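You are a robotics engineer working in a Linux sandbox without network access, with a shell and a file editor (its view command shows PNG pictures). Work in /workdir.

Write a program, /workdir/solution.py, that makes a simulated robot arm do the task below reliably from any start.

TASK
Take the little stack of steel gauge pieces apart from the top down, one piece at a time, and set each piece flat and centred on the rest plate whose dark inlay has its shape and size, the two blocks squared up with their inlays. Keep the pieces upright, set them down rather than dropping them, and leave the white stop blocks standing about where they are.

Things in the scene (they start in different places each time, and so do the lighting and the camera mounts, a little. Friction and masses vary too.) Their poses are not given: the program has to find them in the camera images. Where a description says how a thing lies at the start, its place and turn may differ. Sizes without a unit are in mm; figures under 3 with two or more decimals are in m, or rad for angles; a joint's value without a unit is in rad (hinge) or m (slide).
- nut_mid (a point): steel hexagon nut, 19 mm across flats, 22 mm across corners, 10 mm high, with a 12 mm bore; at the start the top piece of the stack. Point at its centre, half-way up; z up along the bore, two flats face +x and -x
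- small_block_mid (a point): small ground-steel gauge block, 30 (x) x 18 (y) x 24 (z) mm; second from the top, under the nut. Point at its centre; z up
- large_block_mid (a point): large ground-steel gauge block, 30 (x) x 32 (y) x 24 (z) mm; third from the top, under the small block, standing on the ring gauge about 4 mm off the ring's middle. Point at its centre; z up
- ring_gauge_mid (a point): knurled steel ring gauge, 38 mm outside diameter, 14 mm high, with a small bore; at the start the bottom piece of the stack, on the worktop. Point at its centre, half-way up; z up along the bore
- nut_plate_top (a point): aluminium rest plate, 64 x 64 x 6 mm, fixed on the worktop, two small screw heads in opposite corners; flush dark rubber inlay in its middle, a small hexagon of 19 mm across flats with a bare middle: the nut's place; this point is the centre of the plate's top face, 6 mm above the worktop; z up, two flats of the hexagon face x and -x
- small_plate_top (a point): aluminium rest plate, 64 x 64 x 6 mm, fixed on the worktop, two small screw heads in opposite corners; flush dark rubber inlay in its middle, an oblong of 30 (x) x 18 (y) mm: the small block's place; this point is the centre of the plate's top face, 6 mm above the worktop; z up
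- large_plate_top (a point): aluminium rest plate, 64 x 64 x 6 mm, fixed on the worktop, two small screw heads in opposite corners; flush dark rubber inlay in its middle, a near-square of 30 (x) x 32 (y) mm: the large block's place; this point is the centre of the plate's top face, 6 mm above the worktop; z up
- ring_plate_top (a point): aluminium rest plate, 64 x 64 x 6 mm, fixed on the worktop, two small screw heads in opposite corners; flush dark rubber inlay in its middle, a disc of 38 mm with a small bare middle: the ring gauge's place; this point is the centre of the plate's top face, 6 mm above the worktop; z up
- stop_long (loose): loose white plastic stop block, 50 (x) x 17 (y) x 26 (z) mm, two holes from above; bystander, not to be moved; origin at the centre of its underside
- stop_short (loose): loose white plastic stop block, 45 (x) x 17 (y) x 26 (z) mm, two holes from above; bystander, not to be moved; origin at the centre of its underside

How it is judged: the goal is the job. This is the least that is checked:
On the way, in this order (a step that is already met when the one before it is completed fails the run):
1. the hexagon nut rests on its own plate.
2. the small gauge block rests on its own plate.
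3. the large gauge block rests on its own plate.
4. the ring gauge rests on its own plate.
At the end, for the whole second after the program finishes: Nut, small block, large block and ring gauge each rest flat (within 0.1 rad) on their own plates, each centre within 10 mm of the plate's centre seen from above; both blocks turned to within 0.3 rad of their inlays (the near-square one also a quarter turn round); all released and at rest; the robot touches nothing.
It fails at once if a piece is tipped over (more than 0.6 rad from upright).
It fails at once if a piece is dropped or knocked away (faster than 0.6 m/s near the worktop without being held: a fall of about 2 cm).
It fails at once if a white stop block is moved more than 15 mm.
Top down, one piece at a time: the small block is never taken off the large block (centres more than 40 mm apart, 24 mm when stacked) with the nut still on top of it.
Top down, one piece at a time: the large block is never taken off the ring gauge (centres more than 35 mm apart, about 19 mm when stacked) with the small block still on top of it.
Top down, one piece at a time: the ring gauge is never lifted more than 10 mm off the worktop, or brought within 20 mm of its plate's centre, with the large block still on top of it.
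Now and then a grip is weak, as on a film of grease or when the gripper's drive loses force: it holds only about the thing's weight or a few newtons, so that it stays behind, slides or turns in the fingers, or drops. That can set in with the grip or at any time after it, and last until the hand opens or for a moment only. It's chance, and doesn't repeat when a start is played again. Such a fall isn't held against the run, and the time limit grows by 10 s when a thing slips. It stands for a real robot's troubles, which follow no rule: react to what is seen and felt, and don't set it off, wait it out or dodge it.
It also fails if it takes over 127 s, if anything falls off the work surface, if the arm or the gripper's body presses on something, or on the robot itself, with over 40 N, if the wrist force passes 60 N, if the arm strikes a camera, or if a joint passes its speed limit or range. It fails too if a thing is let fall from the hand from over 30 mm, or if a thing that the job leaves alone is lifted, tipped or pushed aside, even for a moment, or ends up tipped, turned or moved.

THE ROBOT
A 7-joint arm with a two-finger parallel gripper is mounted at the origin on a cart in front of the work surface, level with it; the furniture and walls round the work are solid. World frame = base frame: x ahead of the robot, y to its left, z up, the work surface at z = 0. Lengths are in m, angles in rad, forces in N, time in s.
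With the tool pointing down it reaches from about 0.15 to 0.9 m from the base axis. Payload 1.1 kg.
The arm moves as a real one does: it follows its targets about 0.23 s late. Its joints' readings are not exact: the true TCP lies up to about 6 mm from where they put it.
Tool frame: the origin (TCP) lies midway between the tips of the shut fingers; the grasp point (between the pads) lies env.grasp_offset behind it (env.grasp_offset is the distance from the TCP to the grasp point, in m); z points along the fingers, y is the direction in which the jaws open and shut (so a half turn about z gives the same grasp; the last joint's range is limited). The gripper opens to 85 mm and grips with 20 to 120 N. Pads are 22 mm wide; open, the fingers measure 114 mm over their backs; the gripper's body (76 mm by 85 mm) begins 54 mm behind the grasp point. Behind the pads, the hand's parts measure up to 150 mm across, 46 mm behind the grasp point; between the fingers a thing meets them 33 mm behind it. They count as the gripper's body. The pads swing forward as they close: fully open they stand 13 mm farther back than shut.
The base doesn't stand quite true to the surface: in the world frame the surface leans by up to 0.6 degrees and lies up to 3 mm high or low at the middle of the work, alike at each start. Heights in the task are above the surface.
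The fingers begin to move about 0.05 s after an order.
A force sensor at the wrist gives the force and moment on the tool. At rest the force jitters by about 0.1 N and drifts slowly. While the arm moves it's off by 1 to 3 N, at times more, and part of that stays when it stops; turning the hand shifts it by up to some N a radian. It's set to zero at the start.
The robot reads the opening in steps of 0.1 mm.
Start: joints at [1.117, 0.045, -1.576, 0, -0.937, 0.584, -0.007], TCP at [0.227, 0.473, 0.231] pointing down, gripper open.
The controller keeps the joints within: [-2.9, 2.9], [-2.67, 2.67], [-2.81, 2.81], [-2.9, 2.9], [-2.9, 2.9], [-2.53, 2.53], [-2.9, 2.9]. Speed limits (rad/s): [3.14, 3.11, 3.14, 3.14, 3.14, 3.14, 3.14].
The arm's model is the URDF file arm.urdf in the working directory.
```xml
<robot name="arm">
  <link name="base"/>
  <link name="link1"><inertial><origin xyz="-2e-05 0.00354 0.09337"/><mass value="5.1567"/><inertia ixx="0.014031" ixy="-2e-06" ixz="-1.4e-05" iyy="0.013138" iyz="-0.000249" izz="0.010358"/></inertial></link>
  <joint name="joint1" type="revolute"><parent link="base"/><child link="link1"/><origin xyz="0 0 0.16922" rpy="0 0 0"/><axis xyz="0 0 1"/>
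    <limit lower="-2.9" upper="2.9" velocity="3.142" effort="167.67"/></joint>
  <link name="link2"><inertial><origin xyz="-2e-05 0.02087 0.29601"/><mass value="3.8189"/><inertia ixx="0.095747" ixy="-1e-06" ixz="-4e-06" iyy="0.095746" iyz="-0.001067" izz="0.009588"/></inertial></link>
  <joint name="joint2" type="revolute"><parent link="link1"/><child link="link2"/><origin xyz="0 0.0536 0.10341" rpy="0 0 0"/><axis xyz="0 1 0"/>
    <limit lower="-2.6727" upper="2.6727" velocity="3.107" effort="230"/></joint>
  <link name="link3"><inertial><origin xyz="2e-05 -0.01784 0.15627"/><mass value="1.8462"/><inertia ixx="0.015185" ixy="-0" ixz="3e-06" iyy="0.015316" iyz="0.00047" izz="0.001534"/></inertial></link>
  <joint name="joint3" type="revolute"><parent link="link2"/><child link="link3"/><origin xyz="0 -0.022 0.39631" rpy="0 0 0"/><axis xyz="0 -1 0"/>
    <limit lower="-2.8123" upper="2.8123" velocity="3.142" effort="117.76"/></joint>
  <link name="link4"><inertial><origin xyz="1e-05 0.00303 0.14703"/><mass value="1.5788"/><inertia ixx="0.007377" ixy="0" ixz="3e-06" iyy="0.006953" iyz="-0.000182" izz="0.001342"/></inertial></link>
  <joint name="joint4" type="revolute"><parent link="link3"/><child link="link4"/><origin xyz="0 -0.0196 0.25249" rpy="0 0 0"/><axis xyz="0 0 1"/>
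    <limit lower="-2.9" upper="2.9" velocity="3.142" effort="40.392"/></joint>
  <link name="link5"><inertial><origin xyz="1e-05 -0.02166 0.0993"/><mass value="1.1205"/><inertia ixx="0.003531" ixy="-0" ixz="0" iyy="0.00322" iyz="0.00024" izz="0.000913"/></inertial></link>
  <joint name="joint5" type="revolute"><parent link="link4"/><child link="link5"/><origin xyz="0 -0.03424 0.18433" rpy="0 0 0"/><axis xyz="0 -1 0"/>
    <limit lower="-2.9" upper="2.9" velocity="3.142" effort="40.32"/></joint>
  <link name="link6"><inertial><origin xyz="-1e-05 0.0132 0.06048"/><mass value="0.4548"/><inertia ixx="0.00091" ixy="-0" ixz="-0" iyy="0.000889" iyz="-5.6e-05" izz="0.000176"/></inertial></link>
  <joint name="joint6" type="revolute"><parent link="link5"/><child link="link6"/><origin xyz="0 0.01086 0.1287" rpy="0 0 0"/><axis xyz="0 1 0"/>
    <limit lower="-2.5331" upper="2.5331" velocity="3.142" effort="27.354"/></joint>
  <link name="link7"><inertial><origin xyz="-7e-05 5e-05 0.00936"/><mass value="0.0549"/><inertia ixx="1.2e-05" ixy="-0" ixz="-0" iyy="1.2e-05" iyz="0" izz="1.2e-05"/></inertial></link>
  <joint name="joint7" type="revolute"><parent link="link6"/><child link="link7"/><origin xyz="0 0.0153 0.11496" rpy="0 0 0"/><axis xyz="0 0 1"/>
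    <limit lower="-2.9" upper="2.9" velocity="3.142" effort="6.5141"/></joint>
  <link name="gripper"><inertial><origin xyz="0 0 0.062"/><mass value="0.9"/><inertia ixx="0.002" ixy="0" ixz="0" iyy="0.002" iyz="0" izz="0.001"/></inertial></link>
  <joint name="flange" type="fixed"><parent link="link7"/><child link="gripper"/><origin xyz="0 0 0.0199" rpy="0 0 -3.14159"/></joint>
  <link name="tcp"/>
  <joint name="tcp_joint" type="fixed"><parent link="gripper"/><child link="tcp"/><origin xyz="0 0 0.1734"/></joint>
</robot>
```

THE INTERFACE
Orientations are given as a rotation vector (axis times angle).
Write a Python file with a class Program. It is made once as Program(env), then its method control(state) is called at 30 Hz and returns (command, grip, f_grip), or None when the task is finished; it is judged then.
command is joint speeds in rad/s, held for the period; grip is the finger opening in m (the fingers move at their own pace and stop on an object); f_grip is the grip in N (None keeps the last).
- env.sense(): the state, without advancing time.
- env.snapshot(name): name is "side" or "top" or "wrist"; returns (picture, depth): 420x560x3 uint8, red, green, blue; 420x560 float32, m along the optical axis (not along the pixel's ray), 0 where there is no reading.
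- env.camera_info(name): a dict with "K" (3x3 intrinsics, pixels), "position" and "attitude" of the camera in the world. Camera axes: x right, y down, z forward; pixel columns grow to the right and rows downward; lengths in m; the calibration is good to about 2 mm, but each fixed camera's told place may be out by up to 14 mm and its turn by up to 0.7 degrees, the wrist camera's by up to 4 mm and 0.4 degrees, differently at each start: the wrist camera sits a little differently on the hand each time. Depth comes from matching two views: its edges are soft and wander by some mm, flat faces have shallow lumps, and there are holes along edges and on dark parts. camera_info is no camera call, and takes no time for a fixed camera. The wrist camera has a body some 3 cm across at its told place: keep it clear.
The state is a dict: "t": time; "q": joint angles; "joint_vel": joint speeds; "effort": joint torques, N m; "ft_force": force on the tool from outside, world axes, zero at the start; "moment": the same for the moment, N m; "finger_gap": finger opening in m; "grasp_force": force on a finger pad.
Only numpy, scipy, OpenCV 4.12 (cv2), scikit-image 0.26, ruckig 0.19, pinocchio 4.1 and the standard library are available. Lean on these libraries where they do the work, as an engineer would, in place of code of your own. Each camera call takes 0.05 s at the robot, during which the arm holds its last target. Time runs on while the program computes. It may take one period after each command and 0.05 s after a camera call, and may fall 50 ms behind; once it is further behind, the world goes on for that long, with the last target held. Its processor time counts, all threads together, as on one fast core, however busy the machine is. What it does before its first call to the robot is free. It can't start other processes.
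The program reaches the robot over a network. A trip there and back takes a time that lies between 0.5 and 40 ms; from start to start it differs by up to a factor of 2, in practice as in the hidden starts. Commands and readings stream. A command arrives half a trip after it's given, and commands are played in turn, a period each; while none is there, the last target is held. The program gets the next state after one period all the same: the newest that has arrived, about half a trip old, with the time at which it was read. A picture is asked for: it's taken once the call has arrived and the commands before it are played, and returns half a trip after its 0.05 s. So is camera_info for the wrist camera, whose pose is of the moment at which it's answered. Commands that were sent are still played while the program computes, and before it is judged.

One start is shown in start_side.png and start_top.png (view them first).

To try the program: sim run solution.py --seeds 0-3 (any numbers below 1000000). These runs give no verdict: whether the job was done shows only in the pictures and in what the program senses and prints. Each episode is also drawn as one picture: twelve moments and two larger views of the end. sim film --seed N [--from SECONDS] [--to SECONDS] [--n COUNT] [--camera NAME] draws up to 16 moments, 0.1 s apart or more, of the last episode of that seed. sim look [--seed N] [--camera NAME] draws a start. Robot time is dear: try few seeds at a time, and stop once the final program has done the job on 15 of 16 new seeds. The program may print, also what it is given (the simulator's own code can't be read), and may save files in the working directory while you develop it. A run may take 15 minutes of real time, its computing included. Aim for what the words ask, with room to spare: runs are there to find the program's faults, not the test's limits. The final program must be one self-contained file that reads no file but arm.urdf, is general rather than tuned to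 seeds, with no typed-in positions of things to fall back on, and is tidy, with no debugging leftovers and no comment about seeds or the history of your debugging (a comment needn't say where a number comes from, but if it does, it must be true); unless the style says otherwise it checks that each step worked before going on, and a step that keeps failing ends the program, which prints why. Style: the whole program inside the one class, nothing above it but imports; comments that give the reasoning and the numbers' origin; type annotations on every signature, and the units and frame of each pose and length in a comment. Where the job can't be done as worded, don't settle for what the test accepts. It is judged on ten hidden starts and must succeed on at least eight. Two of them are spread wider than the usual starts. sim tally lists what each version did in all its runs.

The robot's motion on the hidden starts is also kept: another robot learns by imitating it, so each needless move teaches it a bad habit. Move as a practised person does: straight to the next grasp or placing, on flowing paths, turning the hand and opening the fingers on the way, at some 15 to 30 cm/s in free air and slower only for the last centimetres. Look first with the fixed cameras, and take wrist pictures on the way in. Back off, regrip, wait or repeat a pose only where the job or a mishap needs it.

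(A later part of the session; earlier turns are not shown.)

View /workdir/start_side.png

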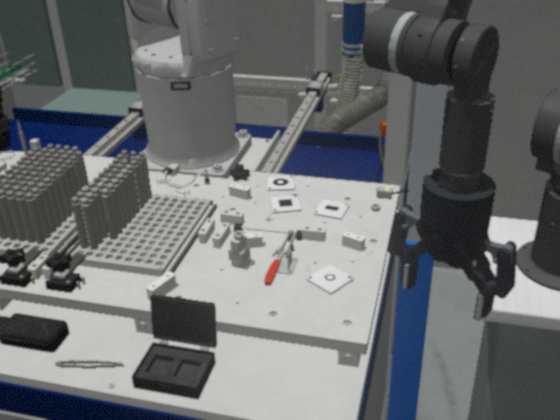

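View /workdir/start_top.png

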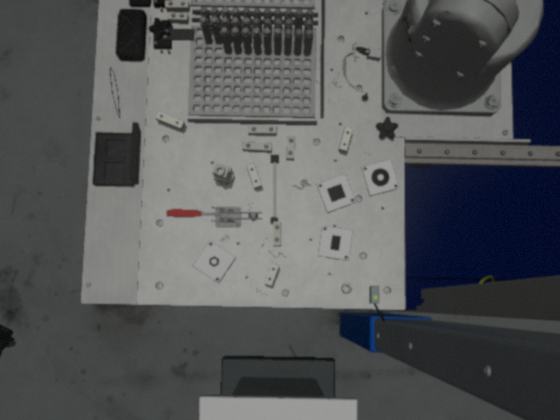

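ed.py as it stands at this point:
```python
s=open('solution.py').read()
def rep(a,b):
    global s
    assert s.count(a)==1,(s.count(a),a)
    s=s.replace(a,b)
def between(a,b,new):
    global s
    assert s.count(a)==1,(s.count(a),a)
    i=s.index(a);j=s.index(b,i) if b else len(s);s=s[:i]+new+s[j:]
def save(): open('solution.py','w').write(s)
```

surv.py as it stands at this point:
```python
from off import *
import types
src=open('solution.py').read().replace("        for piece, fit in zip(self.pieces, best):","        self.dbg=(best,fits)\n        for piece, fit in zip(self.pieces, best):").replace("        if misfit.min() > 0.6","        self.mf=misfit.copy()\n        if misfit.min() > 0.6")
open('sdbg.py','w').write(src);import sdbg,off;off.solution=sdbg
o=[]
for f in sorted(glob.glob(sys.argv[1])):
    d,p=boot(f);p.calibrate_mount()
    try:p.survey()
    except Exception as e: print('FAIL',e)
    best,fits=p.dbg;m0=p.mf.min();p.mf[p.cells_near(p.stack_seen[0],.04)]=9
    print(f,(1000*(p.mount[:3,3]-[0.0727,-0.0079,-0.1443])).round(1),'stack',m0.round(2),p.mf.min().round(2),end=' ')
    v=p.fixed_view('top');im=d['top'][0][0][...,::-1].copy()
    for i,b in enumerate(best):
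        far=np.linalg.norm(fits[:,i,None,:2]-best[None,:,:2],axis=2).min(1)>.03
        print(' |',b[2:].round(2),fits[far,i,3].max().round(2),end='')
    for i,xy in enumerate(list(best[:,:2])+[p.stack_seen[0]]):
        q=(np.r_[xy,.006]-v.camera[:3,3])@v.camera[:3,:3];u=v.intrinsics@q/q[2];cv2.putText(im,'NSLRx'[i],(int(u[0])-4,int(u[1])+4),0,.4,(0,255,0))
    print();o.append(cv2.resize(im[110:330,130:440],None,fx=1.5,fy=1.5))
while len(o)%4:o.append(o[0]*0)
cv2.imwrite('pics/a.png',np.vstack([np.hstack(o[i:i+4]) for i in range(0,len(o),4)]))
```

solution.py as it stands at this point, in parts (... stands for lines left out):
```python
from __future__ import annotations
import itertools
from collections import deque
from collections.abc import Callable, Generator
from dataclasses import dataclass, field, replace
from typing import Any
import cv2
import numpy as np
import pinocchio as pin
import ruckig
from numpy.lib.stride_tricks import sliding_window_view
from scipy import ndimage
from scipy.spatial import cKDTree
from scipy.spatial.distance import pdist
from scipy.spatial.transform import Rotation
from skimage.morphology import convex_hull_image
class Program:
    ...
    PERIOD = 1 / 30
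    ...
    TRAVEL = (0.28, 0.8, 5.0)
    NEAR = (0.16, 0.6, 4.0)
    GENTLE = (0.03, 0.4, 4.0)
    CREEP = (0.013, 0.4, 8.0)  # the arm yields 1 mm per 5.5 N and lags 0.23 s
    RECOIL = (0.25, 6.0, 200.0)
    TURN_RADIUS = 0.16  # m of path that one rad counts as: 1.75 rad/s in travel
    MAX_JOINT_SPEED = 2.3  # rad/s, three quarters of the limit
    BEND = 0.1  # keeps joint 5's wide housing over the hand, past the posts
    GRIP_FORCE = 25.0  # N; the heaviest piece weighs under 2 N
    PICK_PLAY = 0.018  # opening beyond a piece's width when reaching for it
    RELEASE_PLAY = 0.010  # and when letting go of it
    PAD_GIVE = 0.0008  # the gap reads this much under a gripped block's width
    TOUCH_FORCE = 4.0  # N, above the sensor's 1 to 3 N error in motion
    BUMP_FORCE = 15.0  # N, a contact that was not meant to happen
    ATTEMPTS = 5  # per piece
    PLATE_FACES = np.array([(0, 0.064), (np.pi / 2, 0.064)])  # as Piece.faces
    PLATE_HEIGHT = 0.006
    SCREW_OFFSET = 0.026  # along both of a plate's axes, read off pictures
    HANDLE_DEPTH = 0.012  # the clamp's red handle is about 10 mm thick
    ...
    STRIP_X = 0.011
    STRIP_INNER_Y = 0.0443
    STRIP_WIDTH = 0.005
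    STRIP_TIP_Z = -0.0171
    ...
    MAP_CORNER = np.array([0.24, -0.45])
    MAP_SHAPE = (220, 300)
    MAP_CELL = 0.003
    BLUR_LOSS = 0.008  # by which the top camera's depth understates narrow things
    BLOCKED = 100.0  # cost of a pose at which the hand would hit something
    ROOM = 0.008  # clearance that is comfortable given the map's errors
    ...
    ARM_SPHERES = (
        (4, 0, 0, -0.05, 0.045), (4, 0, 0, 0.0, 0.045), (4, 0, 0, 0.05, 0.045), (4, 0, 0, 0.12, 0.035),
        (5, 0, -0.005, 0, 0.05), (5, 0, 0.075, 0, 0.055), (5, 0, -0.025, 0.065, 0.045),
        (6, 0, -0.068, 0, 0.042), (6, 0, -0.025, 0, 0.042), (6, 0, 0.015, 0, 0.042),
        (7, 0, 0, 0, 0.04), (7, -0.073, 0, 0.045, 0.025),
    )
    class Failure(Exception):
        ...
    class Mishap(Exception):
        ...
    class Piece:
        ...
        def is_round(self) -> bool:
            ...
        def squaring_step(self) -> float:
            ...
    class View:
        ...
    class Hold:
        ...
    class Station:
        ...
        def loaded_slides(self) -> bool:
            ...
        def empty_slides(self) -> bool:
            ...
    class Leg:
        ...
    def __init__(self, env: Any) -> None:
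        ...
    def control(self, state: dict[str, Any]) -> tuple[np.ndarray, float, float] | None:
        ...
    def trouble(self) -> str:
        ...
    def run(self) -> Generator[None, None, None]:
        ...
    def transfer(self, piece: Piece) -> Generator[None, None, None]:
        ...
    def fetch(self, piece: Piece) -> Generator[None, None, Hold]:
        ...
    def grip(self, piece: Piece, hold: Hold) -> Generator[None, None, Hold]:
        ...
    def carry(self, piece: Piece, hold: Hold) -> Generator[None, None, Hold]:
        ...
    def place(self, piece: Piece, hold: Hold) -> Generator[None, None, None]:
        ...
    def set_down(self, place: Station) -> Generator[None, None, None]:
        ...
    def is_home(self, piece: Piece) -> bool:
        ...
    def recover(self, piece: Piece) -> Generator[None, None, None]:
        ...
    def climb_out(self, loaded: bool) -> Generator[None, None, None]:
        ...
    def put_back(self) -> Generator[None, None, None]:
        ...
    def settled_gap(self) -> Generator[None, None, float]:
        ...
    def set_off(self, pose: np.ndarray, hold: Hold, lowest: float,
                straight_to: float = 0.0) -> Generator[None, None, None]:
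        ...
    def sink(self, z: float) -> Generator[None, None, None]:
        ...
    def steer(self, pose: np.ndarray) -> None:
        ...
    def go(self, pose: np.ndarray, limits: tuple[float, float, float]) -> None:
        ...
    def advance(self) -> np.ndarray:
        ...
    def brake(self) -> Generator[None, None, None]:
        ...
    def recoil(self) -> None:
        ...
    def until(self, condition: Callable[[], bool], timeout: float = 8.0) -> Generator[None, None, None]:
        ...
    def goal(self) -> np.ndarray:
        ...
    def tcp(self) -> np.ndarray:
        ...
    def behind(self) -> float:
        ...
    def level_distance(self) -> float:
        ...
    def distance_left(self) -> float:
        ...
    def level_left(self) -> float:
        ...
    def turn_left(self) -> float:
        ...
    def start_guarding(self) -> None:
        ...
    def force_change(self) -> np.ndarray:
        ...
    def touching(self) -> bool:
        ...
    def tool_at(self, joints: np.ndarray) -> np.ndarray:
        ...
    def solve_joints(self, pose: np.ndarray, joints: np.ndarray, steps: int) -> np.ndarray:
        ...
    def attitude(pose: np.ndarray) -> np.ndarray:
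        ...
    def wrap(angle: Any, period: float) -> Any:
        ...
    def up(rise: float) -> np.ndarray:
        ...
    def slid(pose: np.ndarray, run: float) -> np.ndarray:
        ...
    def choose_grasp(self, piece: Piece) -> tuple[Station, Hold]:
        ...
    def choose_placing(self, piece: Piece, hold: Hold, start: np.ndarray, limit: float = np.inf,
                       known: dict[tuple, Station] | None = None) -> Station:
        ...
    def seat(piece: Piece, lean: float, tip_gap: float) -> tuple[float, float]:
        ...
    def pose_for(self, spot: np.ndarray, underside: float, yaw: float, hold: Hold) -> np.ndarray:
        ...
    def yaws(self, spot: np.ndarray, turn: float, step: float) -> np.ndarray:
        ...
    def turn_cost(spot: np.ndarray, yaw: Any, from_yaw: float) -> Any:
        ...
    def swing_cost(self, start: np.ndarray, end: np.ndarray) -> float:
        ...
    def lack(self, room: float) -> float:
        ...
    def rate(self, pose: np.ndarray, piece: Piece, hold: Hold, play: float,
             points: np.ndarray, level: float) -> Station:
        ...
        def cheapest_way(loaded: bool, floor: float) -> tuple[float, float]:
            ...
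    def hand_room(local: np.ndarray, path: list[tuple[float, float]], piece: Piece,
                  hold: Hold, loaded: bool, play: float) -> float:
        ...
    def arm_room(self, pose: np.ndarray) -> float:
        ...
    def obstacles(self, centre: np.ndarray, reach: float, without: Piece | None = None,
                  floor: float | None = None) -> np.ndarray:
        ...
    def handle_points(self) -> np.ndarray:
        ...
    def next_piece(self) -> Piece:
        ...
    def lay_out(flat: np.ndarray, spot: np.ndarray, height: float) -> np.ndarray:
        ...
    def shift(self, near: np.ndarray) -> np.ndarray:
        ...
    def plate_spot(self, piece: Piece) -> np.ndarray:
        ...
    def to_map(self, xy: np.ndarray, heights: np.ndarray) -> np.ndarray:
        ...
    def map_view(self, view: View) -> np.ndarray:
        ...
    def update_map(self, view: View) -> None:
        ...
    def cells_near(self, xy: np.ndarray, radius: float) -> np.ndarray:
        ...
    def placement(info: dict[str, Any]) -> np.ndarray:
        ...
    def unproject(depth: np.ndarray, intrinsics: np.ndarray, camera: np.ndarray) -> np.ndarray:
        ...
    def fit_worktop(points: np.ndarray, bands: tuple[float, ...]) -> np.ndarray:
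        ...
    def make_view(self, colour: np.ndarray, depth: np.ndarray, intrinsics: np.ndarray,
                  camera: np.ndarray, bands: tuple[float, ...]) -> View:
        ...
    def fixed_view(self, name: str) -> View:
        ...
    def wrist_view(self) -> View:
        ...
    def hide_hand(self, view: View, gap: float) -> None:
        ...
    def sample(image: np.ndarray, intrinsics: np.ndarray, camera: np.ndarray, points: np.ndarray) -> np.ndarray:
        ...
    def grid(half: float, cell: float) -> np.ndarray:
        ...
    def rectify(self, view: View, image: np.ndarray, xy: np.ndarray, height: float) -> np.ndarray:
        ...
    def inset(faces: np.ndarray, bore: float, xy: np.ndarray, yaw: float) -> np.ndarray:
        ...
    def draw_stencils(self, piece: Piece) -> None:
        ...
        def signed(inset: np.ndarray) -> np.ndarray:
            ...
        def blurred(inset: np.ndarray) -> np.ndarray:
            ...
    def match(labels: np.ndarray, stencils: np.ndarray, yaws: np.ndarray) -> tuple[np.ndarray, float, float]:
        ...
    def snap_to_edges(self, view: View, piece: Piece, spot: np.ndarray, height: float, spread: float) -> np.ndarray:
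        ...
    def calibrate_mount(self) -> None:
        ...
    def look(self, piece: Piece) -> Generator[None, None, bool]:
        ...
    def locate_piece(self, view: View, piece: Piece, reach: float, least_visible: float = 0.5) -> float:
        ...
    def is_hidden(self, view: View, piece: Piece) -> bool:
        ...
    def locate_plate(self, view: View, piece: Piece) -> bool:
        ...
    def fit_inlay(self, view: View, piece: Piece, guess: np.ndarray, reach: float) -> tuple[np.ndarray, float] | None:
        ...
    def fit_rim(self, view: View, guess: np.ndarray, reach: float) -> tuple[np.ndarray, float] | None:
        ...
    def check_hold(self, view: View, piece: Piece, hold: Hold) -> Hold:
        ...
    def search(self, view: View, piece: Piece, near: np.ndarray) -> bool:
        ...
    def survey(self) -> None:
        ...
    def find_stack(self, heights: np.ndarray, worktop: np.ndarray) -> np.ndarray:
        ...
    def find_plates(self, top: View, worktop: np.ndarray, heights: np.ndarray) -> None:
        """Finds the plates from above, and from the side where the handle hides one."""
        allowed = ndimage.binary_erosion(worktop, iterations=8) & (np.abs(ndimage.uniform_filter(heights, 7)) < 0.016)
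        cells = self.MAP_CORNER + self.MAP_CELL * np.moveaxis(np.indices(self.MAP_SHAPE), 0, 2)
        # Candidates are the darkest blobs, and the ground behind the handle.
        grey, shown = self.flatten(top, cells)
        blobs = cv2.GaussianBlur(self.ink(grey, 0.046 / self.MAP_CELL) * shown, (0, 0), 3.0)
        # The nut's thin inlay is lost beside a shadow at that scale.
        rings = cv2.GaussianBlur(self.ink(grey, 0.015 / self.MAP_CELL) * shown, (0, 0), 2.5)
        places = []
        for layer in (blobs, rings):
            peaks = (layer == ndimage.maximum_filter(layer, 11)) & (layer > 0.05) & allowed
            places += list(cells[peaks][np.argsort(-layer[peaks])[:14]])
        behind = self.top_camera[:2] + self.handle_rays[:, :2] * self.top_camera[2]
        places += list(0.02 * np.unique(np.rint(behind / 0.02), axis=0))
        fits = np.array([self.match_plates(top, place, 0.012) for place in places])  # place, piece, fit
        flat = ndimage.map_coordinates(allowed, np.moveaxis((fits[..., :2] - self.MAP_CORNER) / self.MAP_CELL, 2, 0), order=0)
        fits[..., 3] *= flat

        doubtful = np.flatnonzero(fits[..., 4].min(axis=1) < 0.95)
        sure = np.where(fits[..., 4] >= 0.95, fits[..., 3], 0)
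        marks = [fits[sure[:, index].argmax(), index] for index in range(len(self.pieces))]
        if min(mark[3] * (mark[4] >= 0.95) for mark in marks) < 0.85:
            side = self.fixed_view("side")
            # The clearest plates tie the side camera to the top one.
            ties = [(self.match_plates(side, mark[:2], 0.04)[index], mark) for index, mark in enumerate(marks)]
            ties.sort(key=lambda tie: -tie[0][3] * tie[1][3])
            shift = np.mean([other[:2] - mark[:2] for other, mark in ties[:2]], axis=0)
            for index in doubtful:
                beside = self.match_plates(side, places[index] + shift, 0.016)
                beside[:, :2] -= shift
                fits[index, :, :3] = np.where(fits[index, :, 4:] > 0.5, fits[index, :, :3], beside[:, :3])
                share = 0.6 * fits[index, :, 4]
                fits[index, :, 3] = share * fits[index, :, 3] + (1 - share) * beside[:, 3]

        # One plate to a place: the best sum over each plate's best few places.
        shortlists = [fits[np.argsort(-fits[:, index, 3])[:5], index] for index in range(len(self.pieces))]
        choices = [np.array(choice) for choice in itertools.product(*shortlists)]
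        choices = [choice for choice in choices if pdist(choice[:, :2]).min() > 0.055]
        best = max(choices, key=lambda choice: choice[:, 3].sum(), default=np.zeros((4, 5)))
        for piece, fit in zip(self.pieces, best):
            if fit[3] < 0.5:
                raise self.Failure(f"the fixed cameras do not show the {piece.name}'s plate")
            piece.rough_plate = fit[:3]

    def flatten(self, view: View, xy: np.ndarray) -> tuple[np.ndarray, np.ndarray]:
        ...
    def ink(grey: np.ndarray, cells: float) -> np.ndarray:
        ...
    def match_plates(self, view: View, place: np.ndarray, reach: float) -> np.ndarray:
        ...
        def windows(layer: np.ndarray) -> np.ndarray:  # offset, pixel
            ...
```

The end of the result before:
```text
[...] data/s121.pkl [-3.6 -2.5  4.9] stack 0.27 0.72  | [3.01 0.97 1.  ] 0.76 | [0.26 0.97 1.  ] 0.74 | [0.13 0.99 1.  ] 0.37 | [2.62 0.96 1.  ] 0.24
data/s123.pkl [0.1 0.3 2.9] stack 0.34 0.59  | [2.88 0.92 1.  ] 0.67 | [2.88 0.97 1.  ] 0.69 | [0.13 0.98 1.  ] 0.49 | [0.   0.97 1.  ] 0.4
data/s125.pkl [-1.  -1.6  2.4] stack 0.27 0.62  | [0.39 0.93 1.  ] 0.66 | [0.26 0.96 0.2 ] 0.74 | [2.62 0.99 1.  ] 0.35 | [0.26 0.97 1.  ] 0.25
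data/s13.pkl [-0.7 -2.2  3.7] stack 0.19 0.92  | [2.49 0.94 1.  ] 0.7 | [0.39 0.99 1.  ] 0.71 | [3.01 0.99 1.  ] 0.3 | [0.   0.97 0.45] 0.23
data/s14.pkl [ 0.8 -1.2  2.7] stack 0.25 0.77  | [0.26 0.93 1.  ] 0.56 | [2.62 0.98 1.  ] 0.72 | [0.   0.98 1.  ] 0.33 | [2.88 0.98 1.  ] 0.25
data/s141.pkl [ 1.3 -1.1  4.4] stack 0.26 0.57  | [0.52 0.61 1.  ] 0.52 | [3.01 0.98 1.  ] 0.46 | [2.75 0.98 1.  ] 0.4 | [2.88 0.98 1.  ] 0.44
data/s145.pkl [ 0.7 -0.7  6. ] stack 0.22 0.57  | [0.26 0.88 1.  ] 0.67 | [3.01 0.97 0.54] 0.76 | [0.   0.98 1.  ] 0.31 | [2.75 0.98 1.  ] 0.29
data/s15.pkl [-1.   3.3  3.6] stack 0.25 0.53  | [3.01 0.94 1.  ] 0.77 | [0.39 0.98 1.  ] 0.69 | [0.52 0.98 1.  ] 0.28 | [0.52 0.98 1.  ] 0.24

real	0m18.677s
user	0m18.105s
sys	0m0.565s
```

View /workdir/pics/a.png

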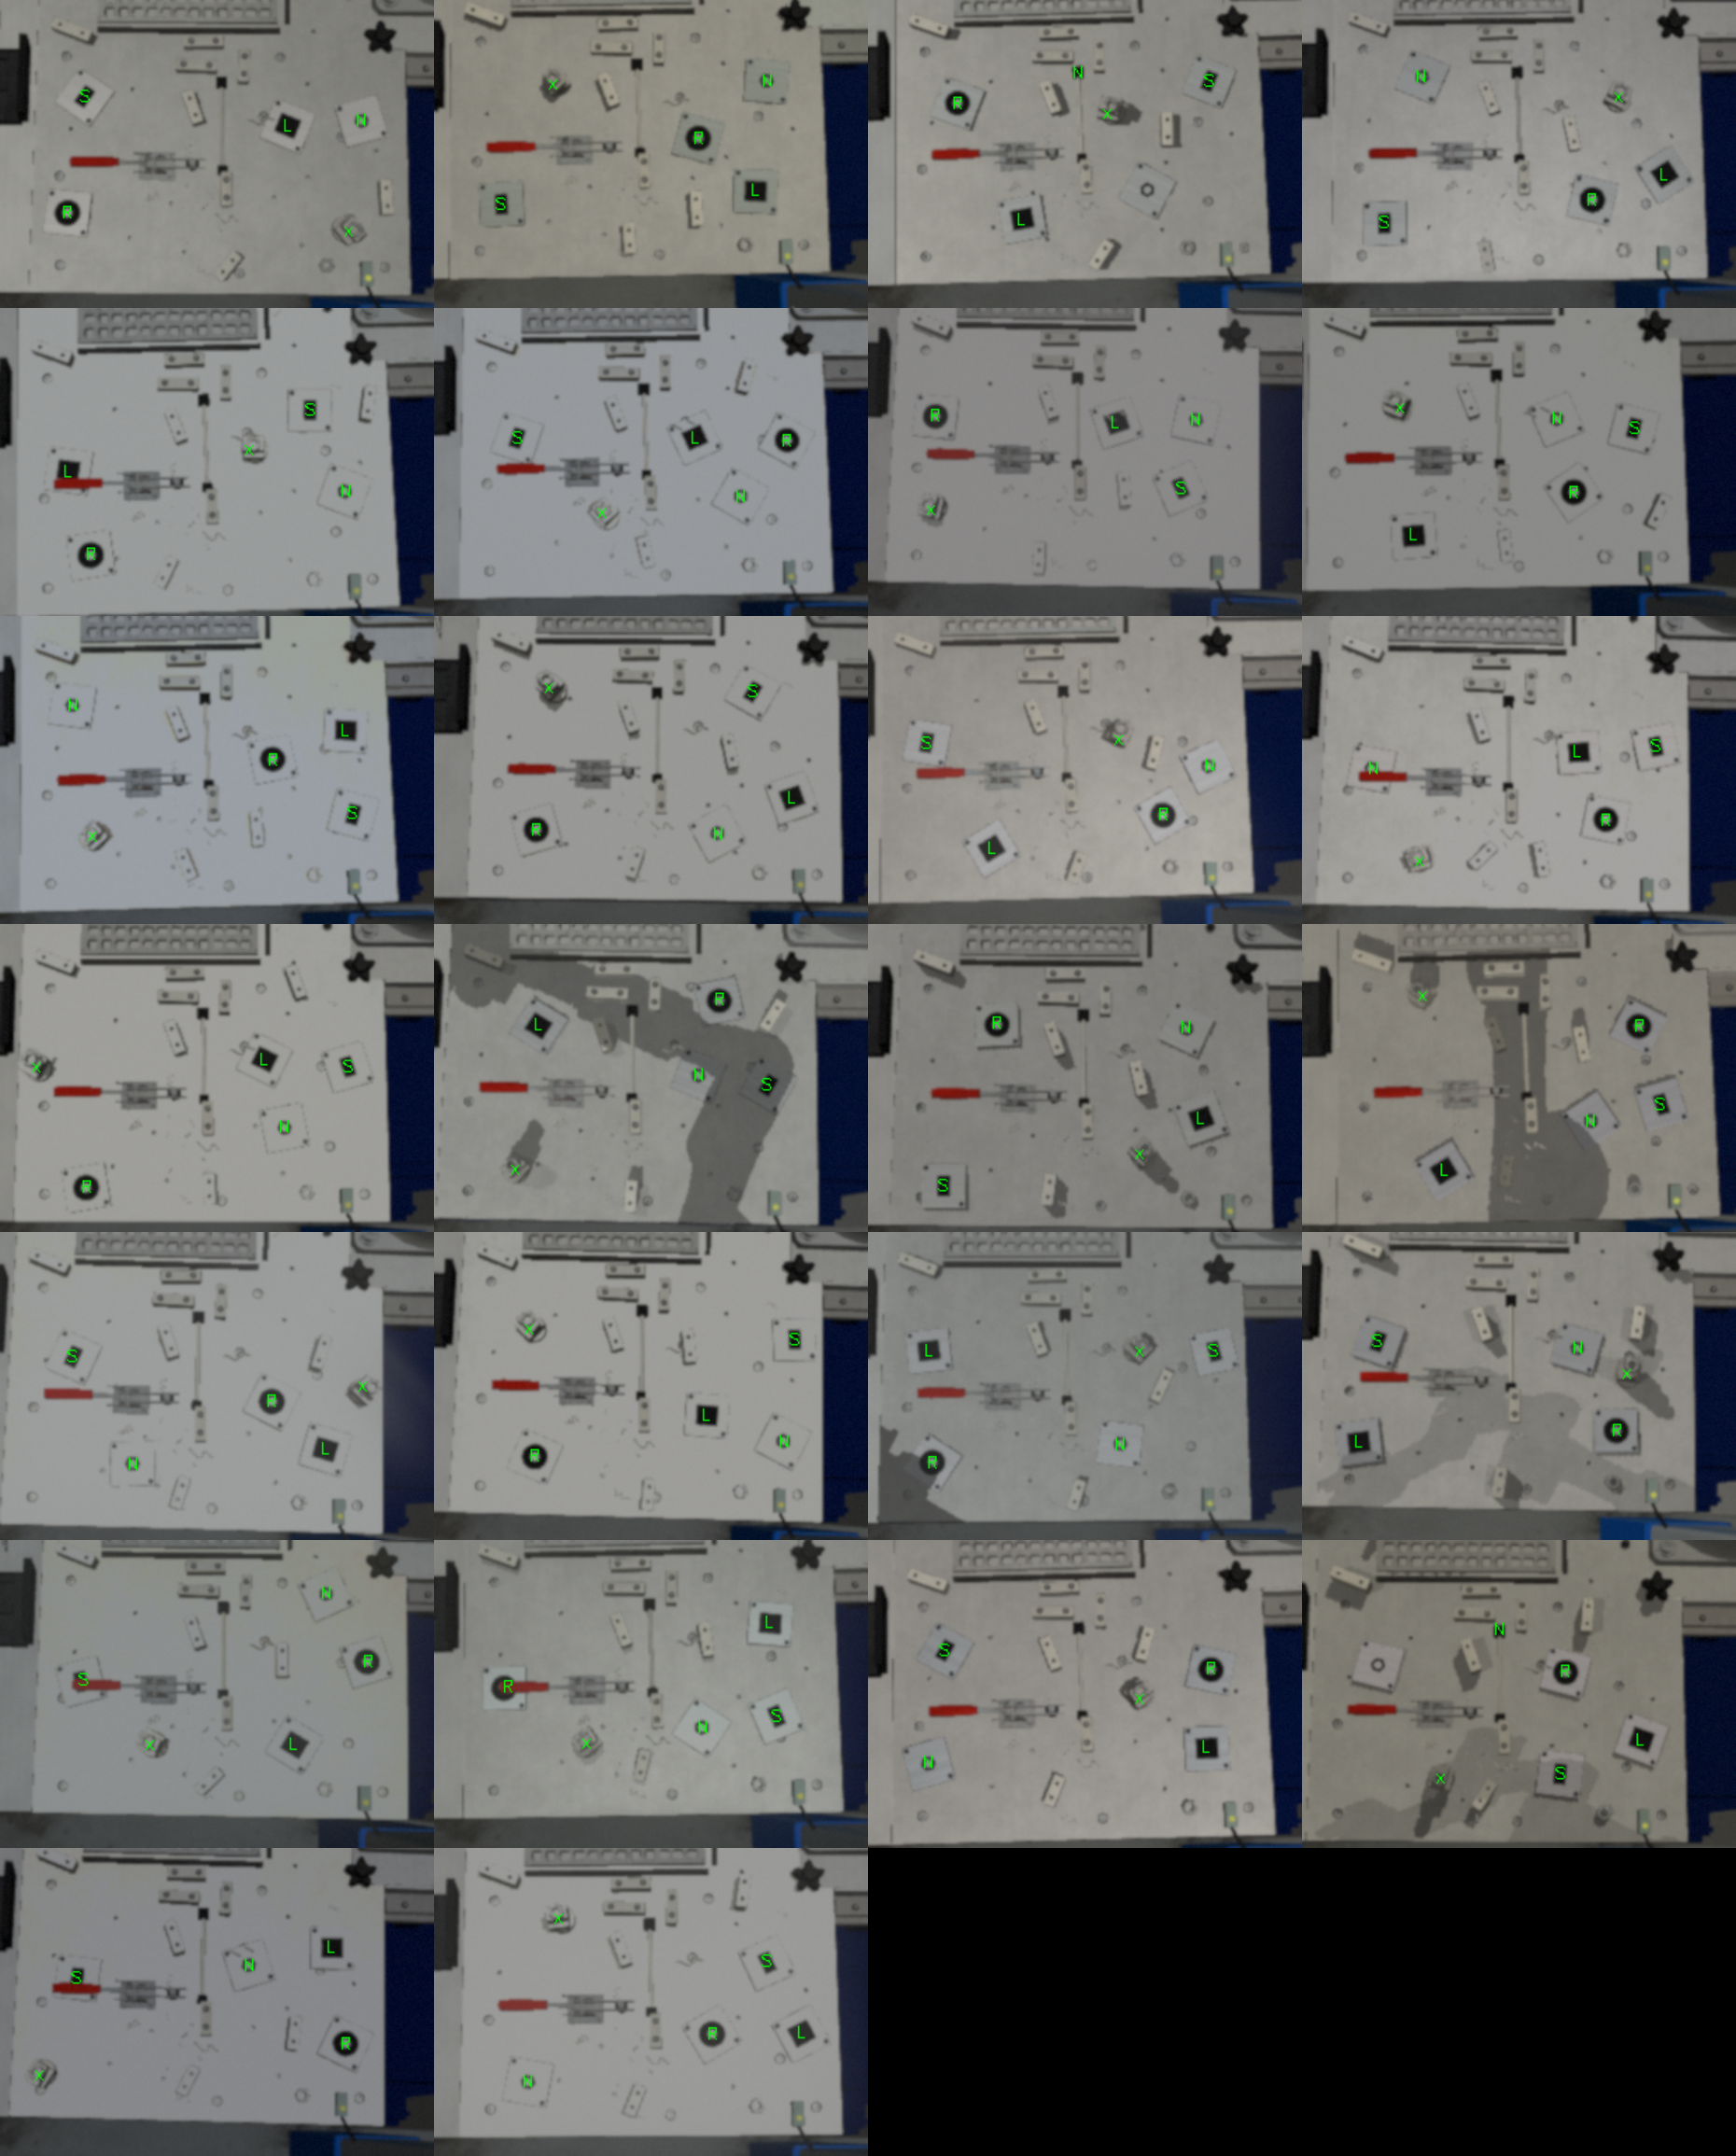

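```bash
cd /workdir; python - <<'E'
from ed import *
between("        # The nut's thin inlay is lost","        places = []","""        # The nut's thin inlay is lost at that scale; it has a filter of its own.
        radius = np.linalg.norm(self.grid(0.018, self.MAP_CELL), axis=2)
        loop = np.exp(-((radius - 0.008) / 0.003) ** 2)
        rings = cv2.filter2D(self.ink(grey, 0.027 / self.MAP_CELL) * shown, -1, (loop - loop.mean()) / loop.sum())
""")
save()
s=open('surv.py').read()
s=s.replace("p.mf.min().round(2),end","p.mf.min().round(2),(p.MAP_CORNER+.003*np.array(np.unravel_index(p.mf.argmin(),p.mf.shape))).round(2),end").replace("fits[far,i,3].max().round(2),end","fits[far,i][fits[far,i,3].argmax()].round(2) if i==0 else '',end")
open('surv.py','w').write(s)
E
OMP_NUM_THREADS=1 OPENBLAS_NUM_THREADS=1 python surv.py 'data/s*.pkl' | cut -c6-11,30-140
```

```text
s00.pk stack 0.25 0.81 [0.89 0.26]  | [0.26 0.97 1.  ] [0.53 0.2  0.79 0.82 0.04] | [2.49 0.98 1.  ]  | [2.75 0.98 1.
s01.pkack 0.38 0.88 [0.88 0.28]  | [3.01 0.95 1.  ] [0.5  0.03 2.49 0.62 1.  ] | [0.   0.98 1.  ]  | [0.   0.98 1.  ]
s02.pk stack 0.28 0.86 [0.89 0.27]  | [2.62 0.94 1.  ] [0.53 0.2  0.79 0.78 0.04] | [2.75 0.98 1.  ]  | [0.13 0.98 1.
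s03.pk stack 0.36 0.62 [0.89 0.25]  | [2.75 0.92 1.  ] [0.52 0.19 0.79 0.81 0.04] | [0.   0.98 1.  ]  | [0.52 0.99 1.
s04.pk stack 0.3 0.7 [0.88 0.25]  | [2.75 0.93 1.  ] [0.52 0.17 0.79 0.74 0.11] | [0.   0.98 1.  ]  | [3.01 0.98 0.61
s05.pk stack 0.24 0.65 [0.89 0.25]  | [2.62 0.92 1.  ] [0.52 0.19 0.65 0.66 0.07] | [2.88 0.97 1.  ]  | [0.39 0.98 1.
s06.pk stack 0.18 0.71 [0.88 0.25]  | [2.88 0.93 1.  ] [0.64 0.01 0.52 0.57 1.  ] | [0.39 0.98 1.  ]  | [0.39 0.98 1.
s07.pk stack 0.25 0.64 [0.89 0.26]  | [0.39 0.92 1.  ] [0.52 0.2  0.79 0.85 0.02] | [2.88 0.97 1.  ]  | [0.13 0.98 1.
s08.pk stack 0.25 0.63 [0.89 0.25]  | [3.01 0.96 1.  ] [0.52 0.19 0.79 0.86 0.02] | [2.88 0.98 1.  ]  | [3.01 0.99 1.
s09.pk stack 0.36 1.14 [0.7  0.32]  | [0.52 0.91 1.  ] [0.53 0.2  0.79 0.86 0.02] | [2.62 0.97 1.  ]  | [0.39 0.98 1.
s10.pkack 0.23 0.69 [0.88 0.27]  | [0.39 0.95 1.  ] [0.5  0.02 2.36 0.6  1.  ] | [3.01 0.97 1.  ]  | [0.52 0.99 1.  ]
s101.p] stack 0.27 0.63 [0.89 0.26]  | [3.01 0.86 0.42] [0.51 0.01 2.36 0.68 1.  ] | [0.26 0.97 1.  ]  | [0.13 0.98 1
s103.p] stack 0.32 0.54 [0.88 0.28]  | [0.26 0.92 1.  ] [0.52 0.22 0.79 0.81 0.04] | [0.26 0.97 1.  ]  | [2.75 0.98 1
s106.p] stack 0.24 0.57 [0.89 0.25]  | [2.75 0.93 1.  ] [0.64 0.01 1.31 0.68 1.  ] | [2.62 0.97 1.  ]  | [2.62 0.98 1
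s11.pk stack 0.24 0.43 [0.88 0.26]  | [2.75 0.93 1.  ] [0.5  0.19 0.79 0.8  0.02] | [0.   0.98 1.  ]  | [0.39 0.98 1.
s111.p] stack 0.28 0.64 [0.89 0.24]  | [0.52 0.93 1.  ] [ 0.38 -0.15  2.62  0.6   1.  ] | [0.26 0.98 1.  ]  | [0.52 0
s116.p] stack 0.39 0.74 [0.88 0.27]  | [0.   0.94 1.  ] [0.5  0.03 2.49 0.7  1.  ] | [2.75 0.98 1.  ]  | [2.88 0.99 1
s12.pk stack 0.28 0.61 [0.89 0.26]  | [2.62 0.94 1.  ] [0.52 0.21 0.79 0.85 0.02] | [0.   0.97 1.  ]  | [0.   0.98 1.
s121.p] stack 0.27 0.72 [0.88 0.24]  | [3.01 0.97 1.  ] [0.63 0.01 1.18 0.76 1.  ] | [0.26 0.97 1.  ]  | [0.13 0.99 1
s123.ptack 0.34 0.59 [0.89 0.28]  | [2.88 0.92 1.  ] [0.53 0.24 1.31 0.67 0.02] | [2.88 0.97 1.  ]  | [0.13 0.98 1.  
s125.p] stack 0.27 0.62 [0.88 0.26]  | [0.39 0.93 1.  ] [0.49 0.01 2.49 0.66 1.  ] | [0.26 0.96 0.2 ]  | [2.62 0.99 1
s13.pk stack 0.19 0.92 [0.89 0.18]  | [2.49 0.94 1.  ] [0.52 0.02 2.49 0.7  1.  ] | [0.39 0.99 1.  ]  | [3.01 0.99 1.
s14.pk stack 0.25 0.77 [0.88 0.27]  | [0.26 0.93 1.  ] [ 0.37 -0.12  0.    0.61  1.  ] | [2.62 0.98 1.  ]  | [0.   0.
s141.p] stack 0.26 0.57 [0.89 0.25]  | [2.88 0.97 1.  ] [ 0.36 -0.14  0.26  0.62  1.  ] | [3.01 0.98 1.  ]  | [2.75 0
s145.p] stack 0.22 0.57 [0.89 0.27]  | [0.26 0.88 1.  ] [0.5  0.02 2.49 0.67 1.  ] | [3.01 0.97 0.54]  | [0.   0.98 1
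s15.pk stack 0.25 0.53 [0.89 0.27]  | [3.01 0.94 1.  ] [0.52 0.2  0.79 0.77 0.09] | [0.39 0.98 1.  ]  | [0.52 0.98 1.
```

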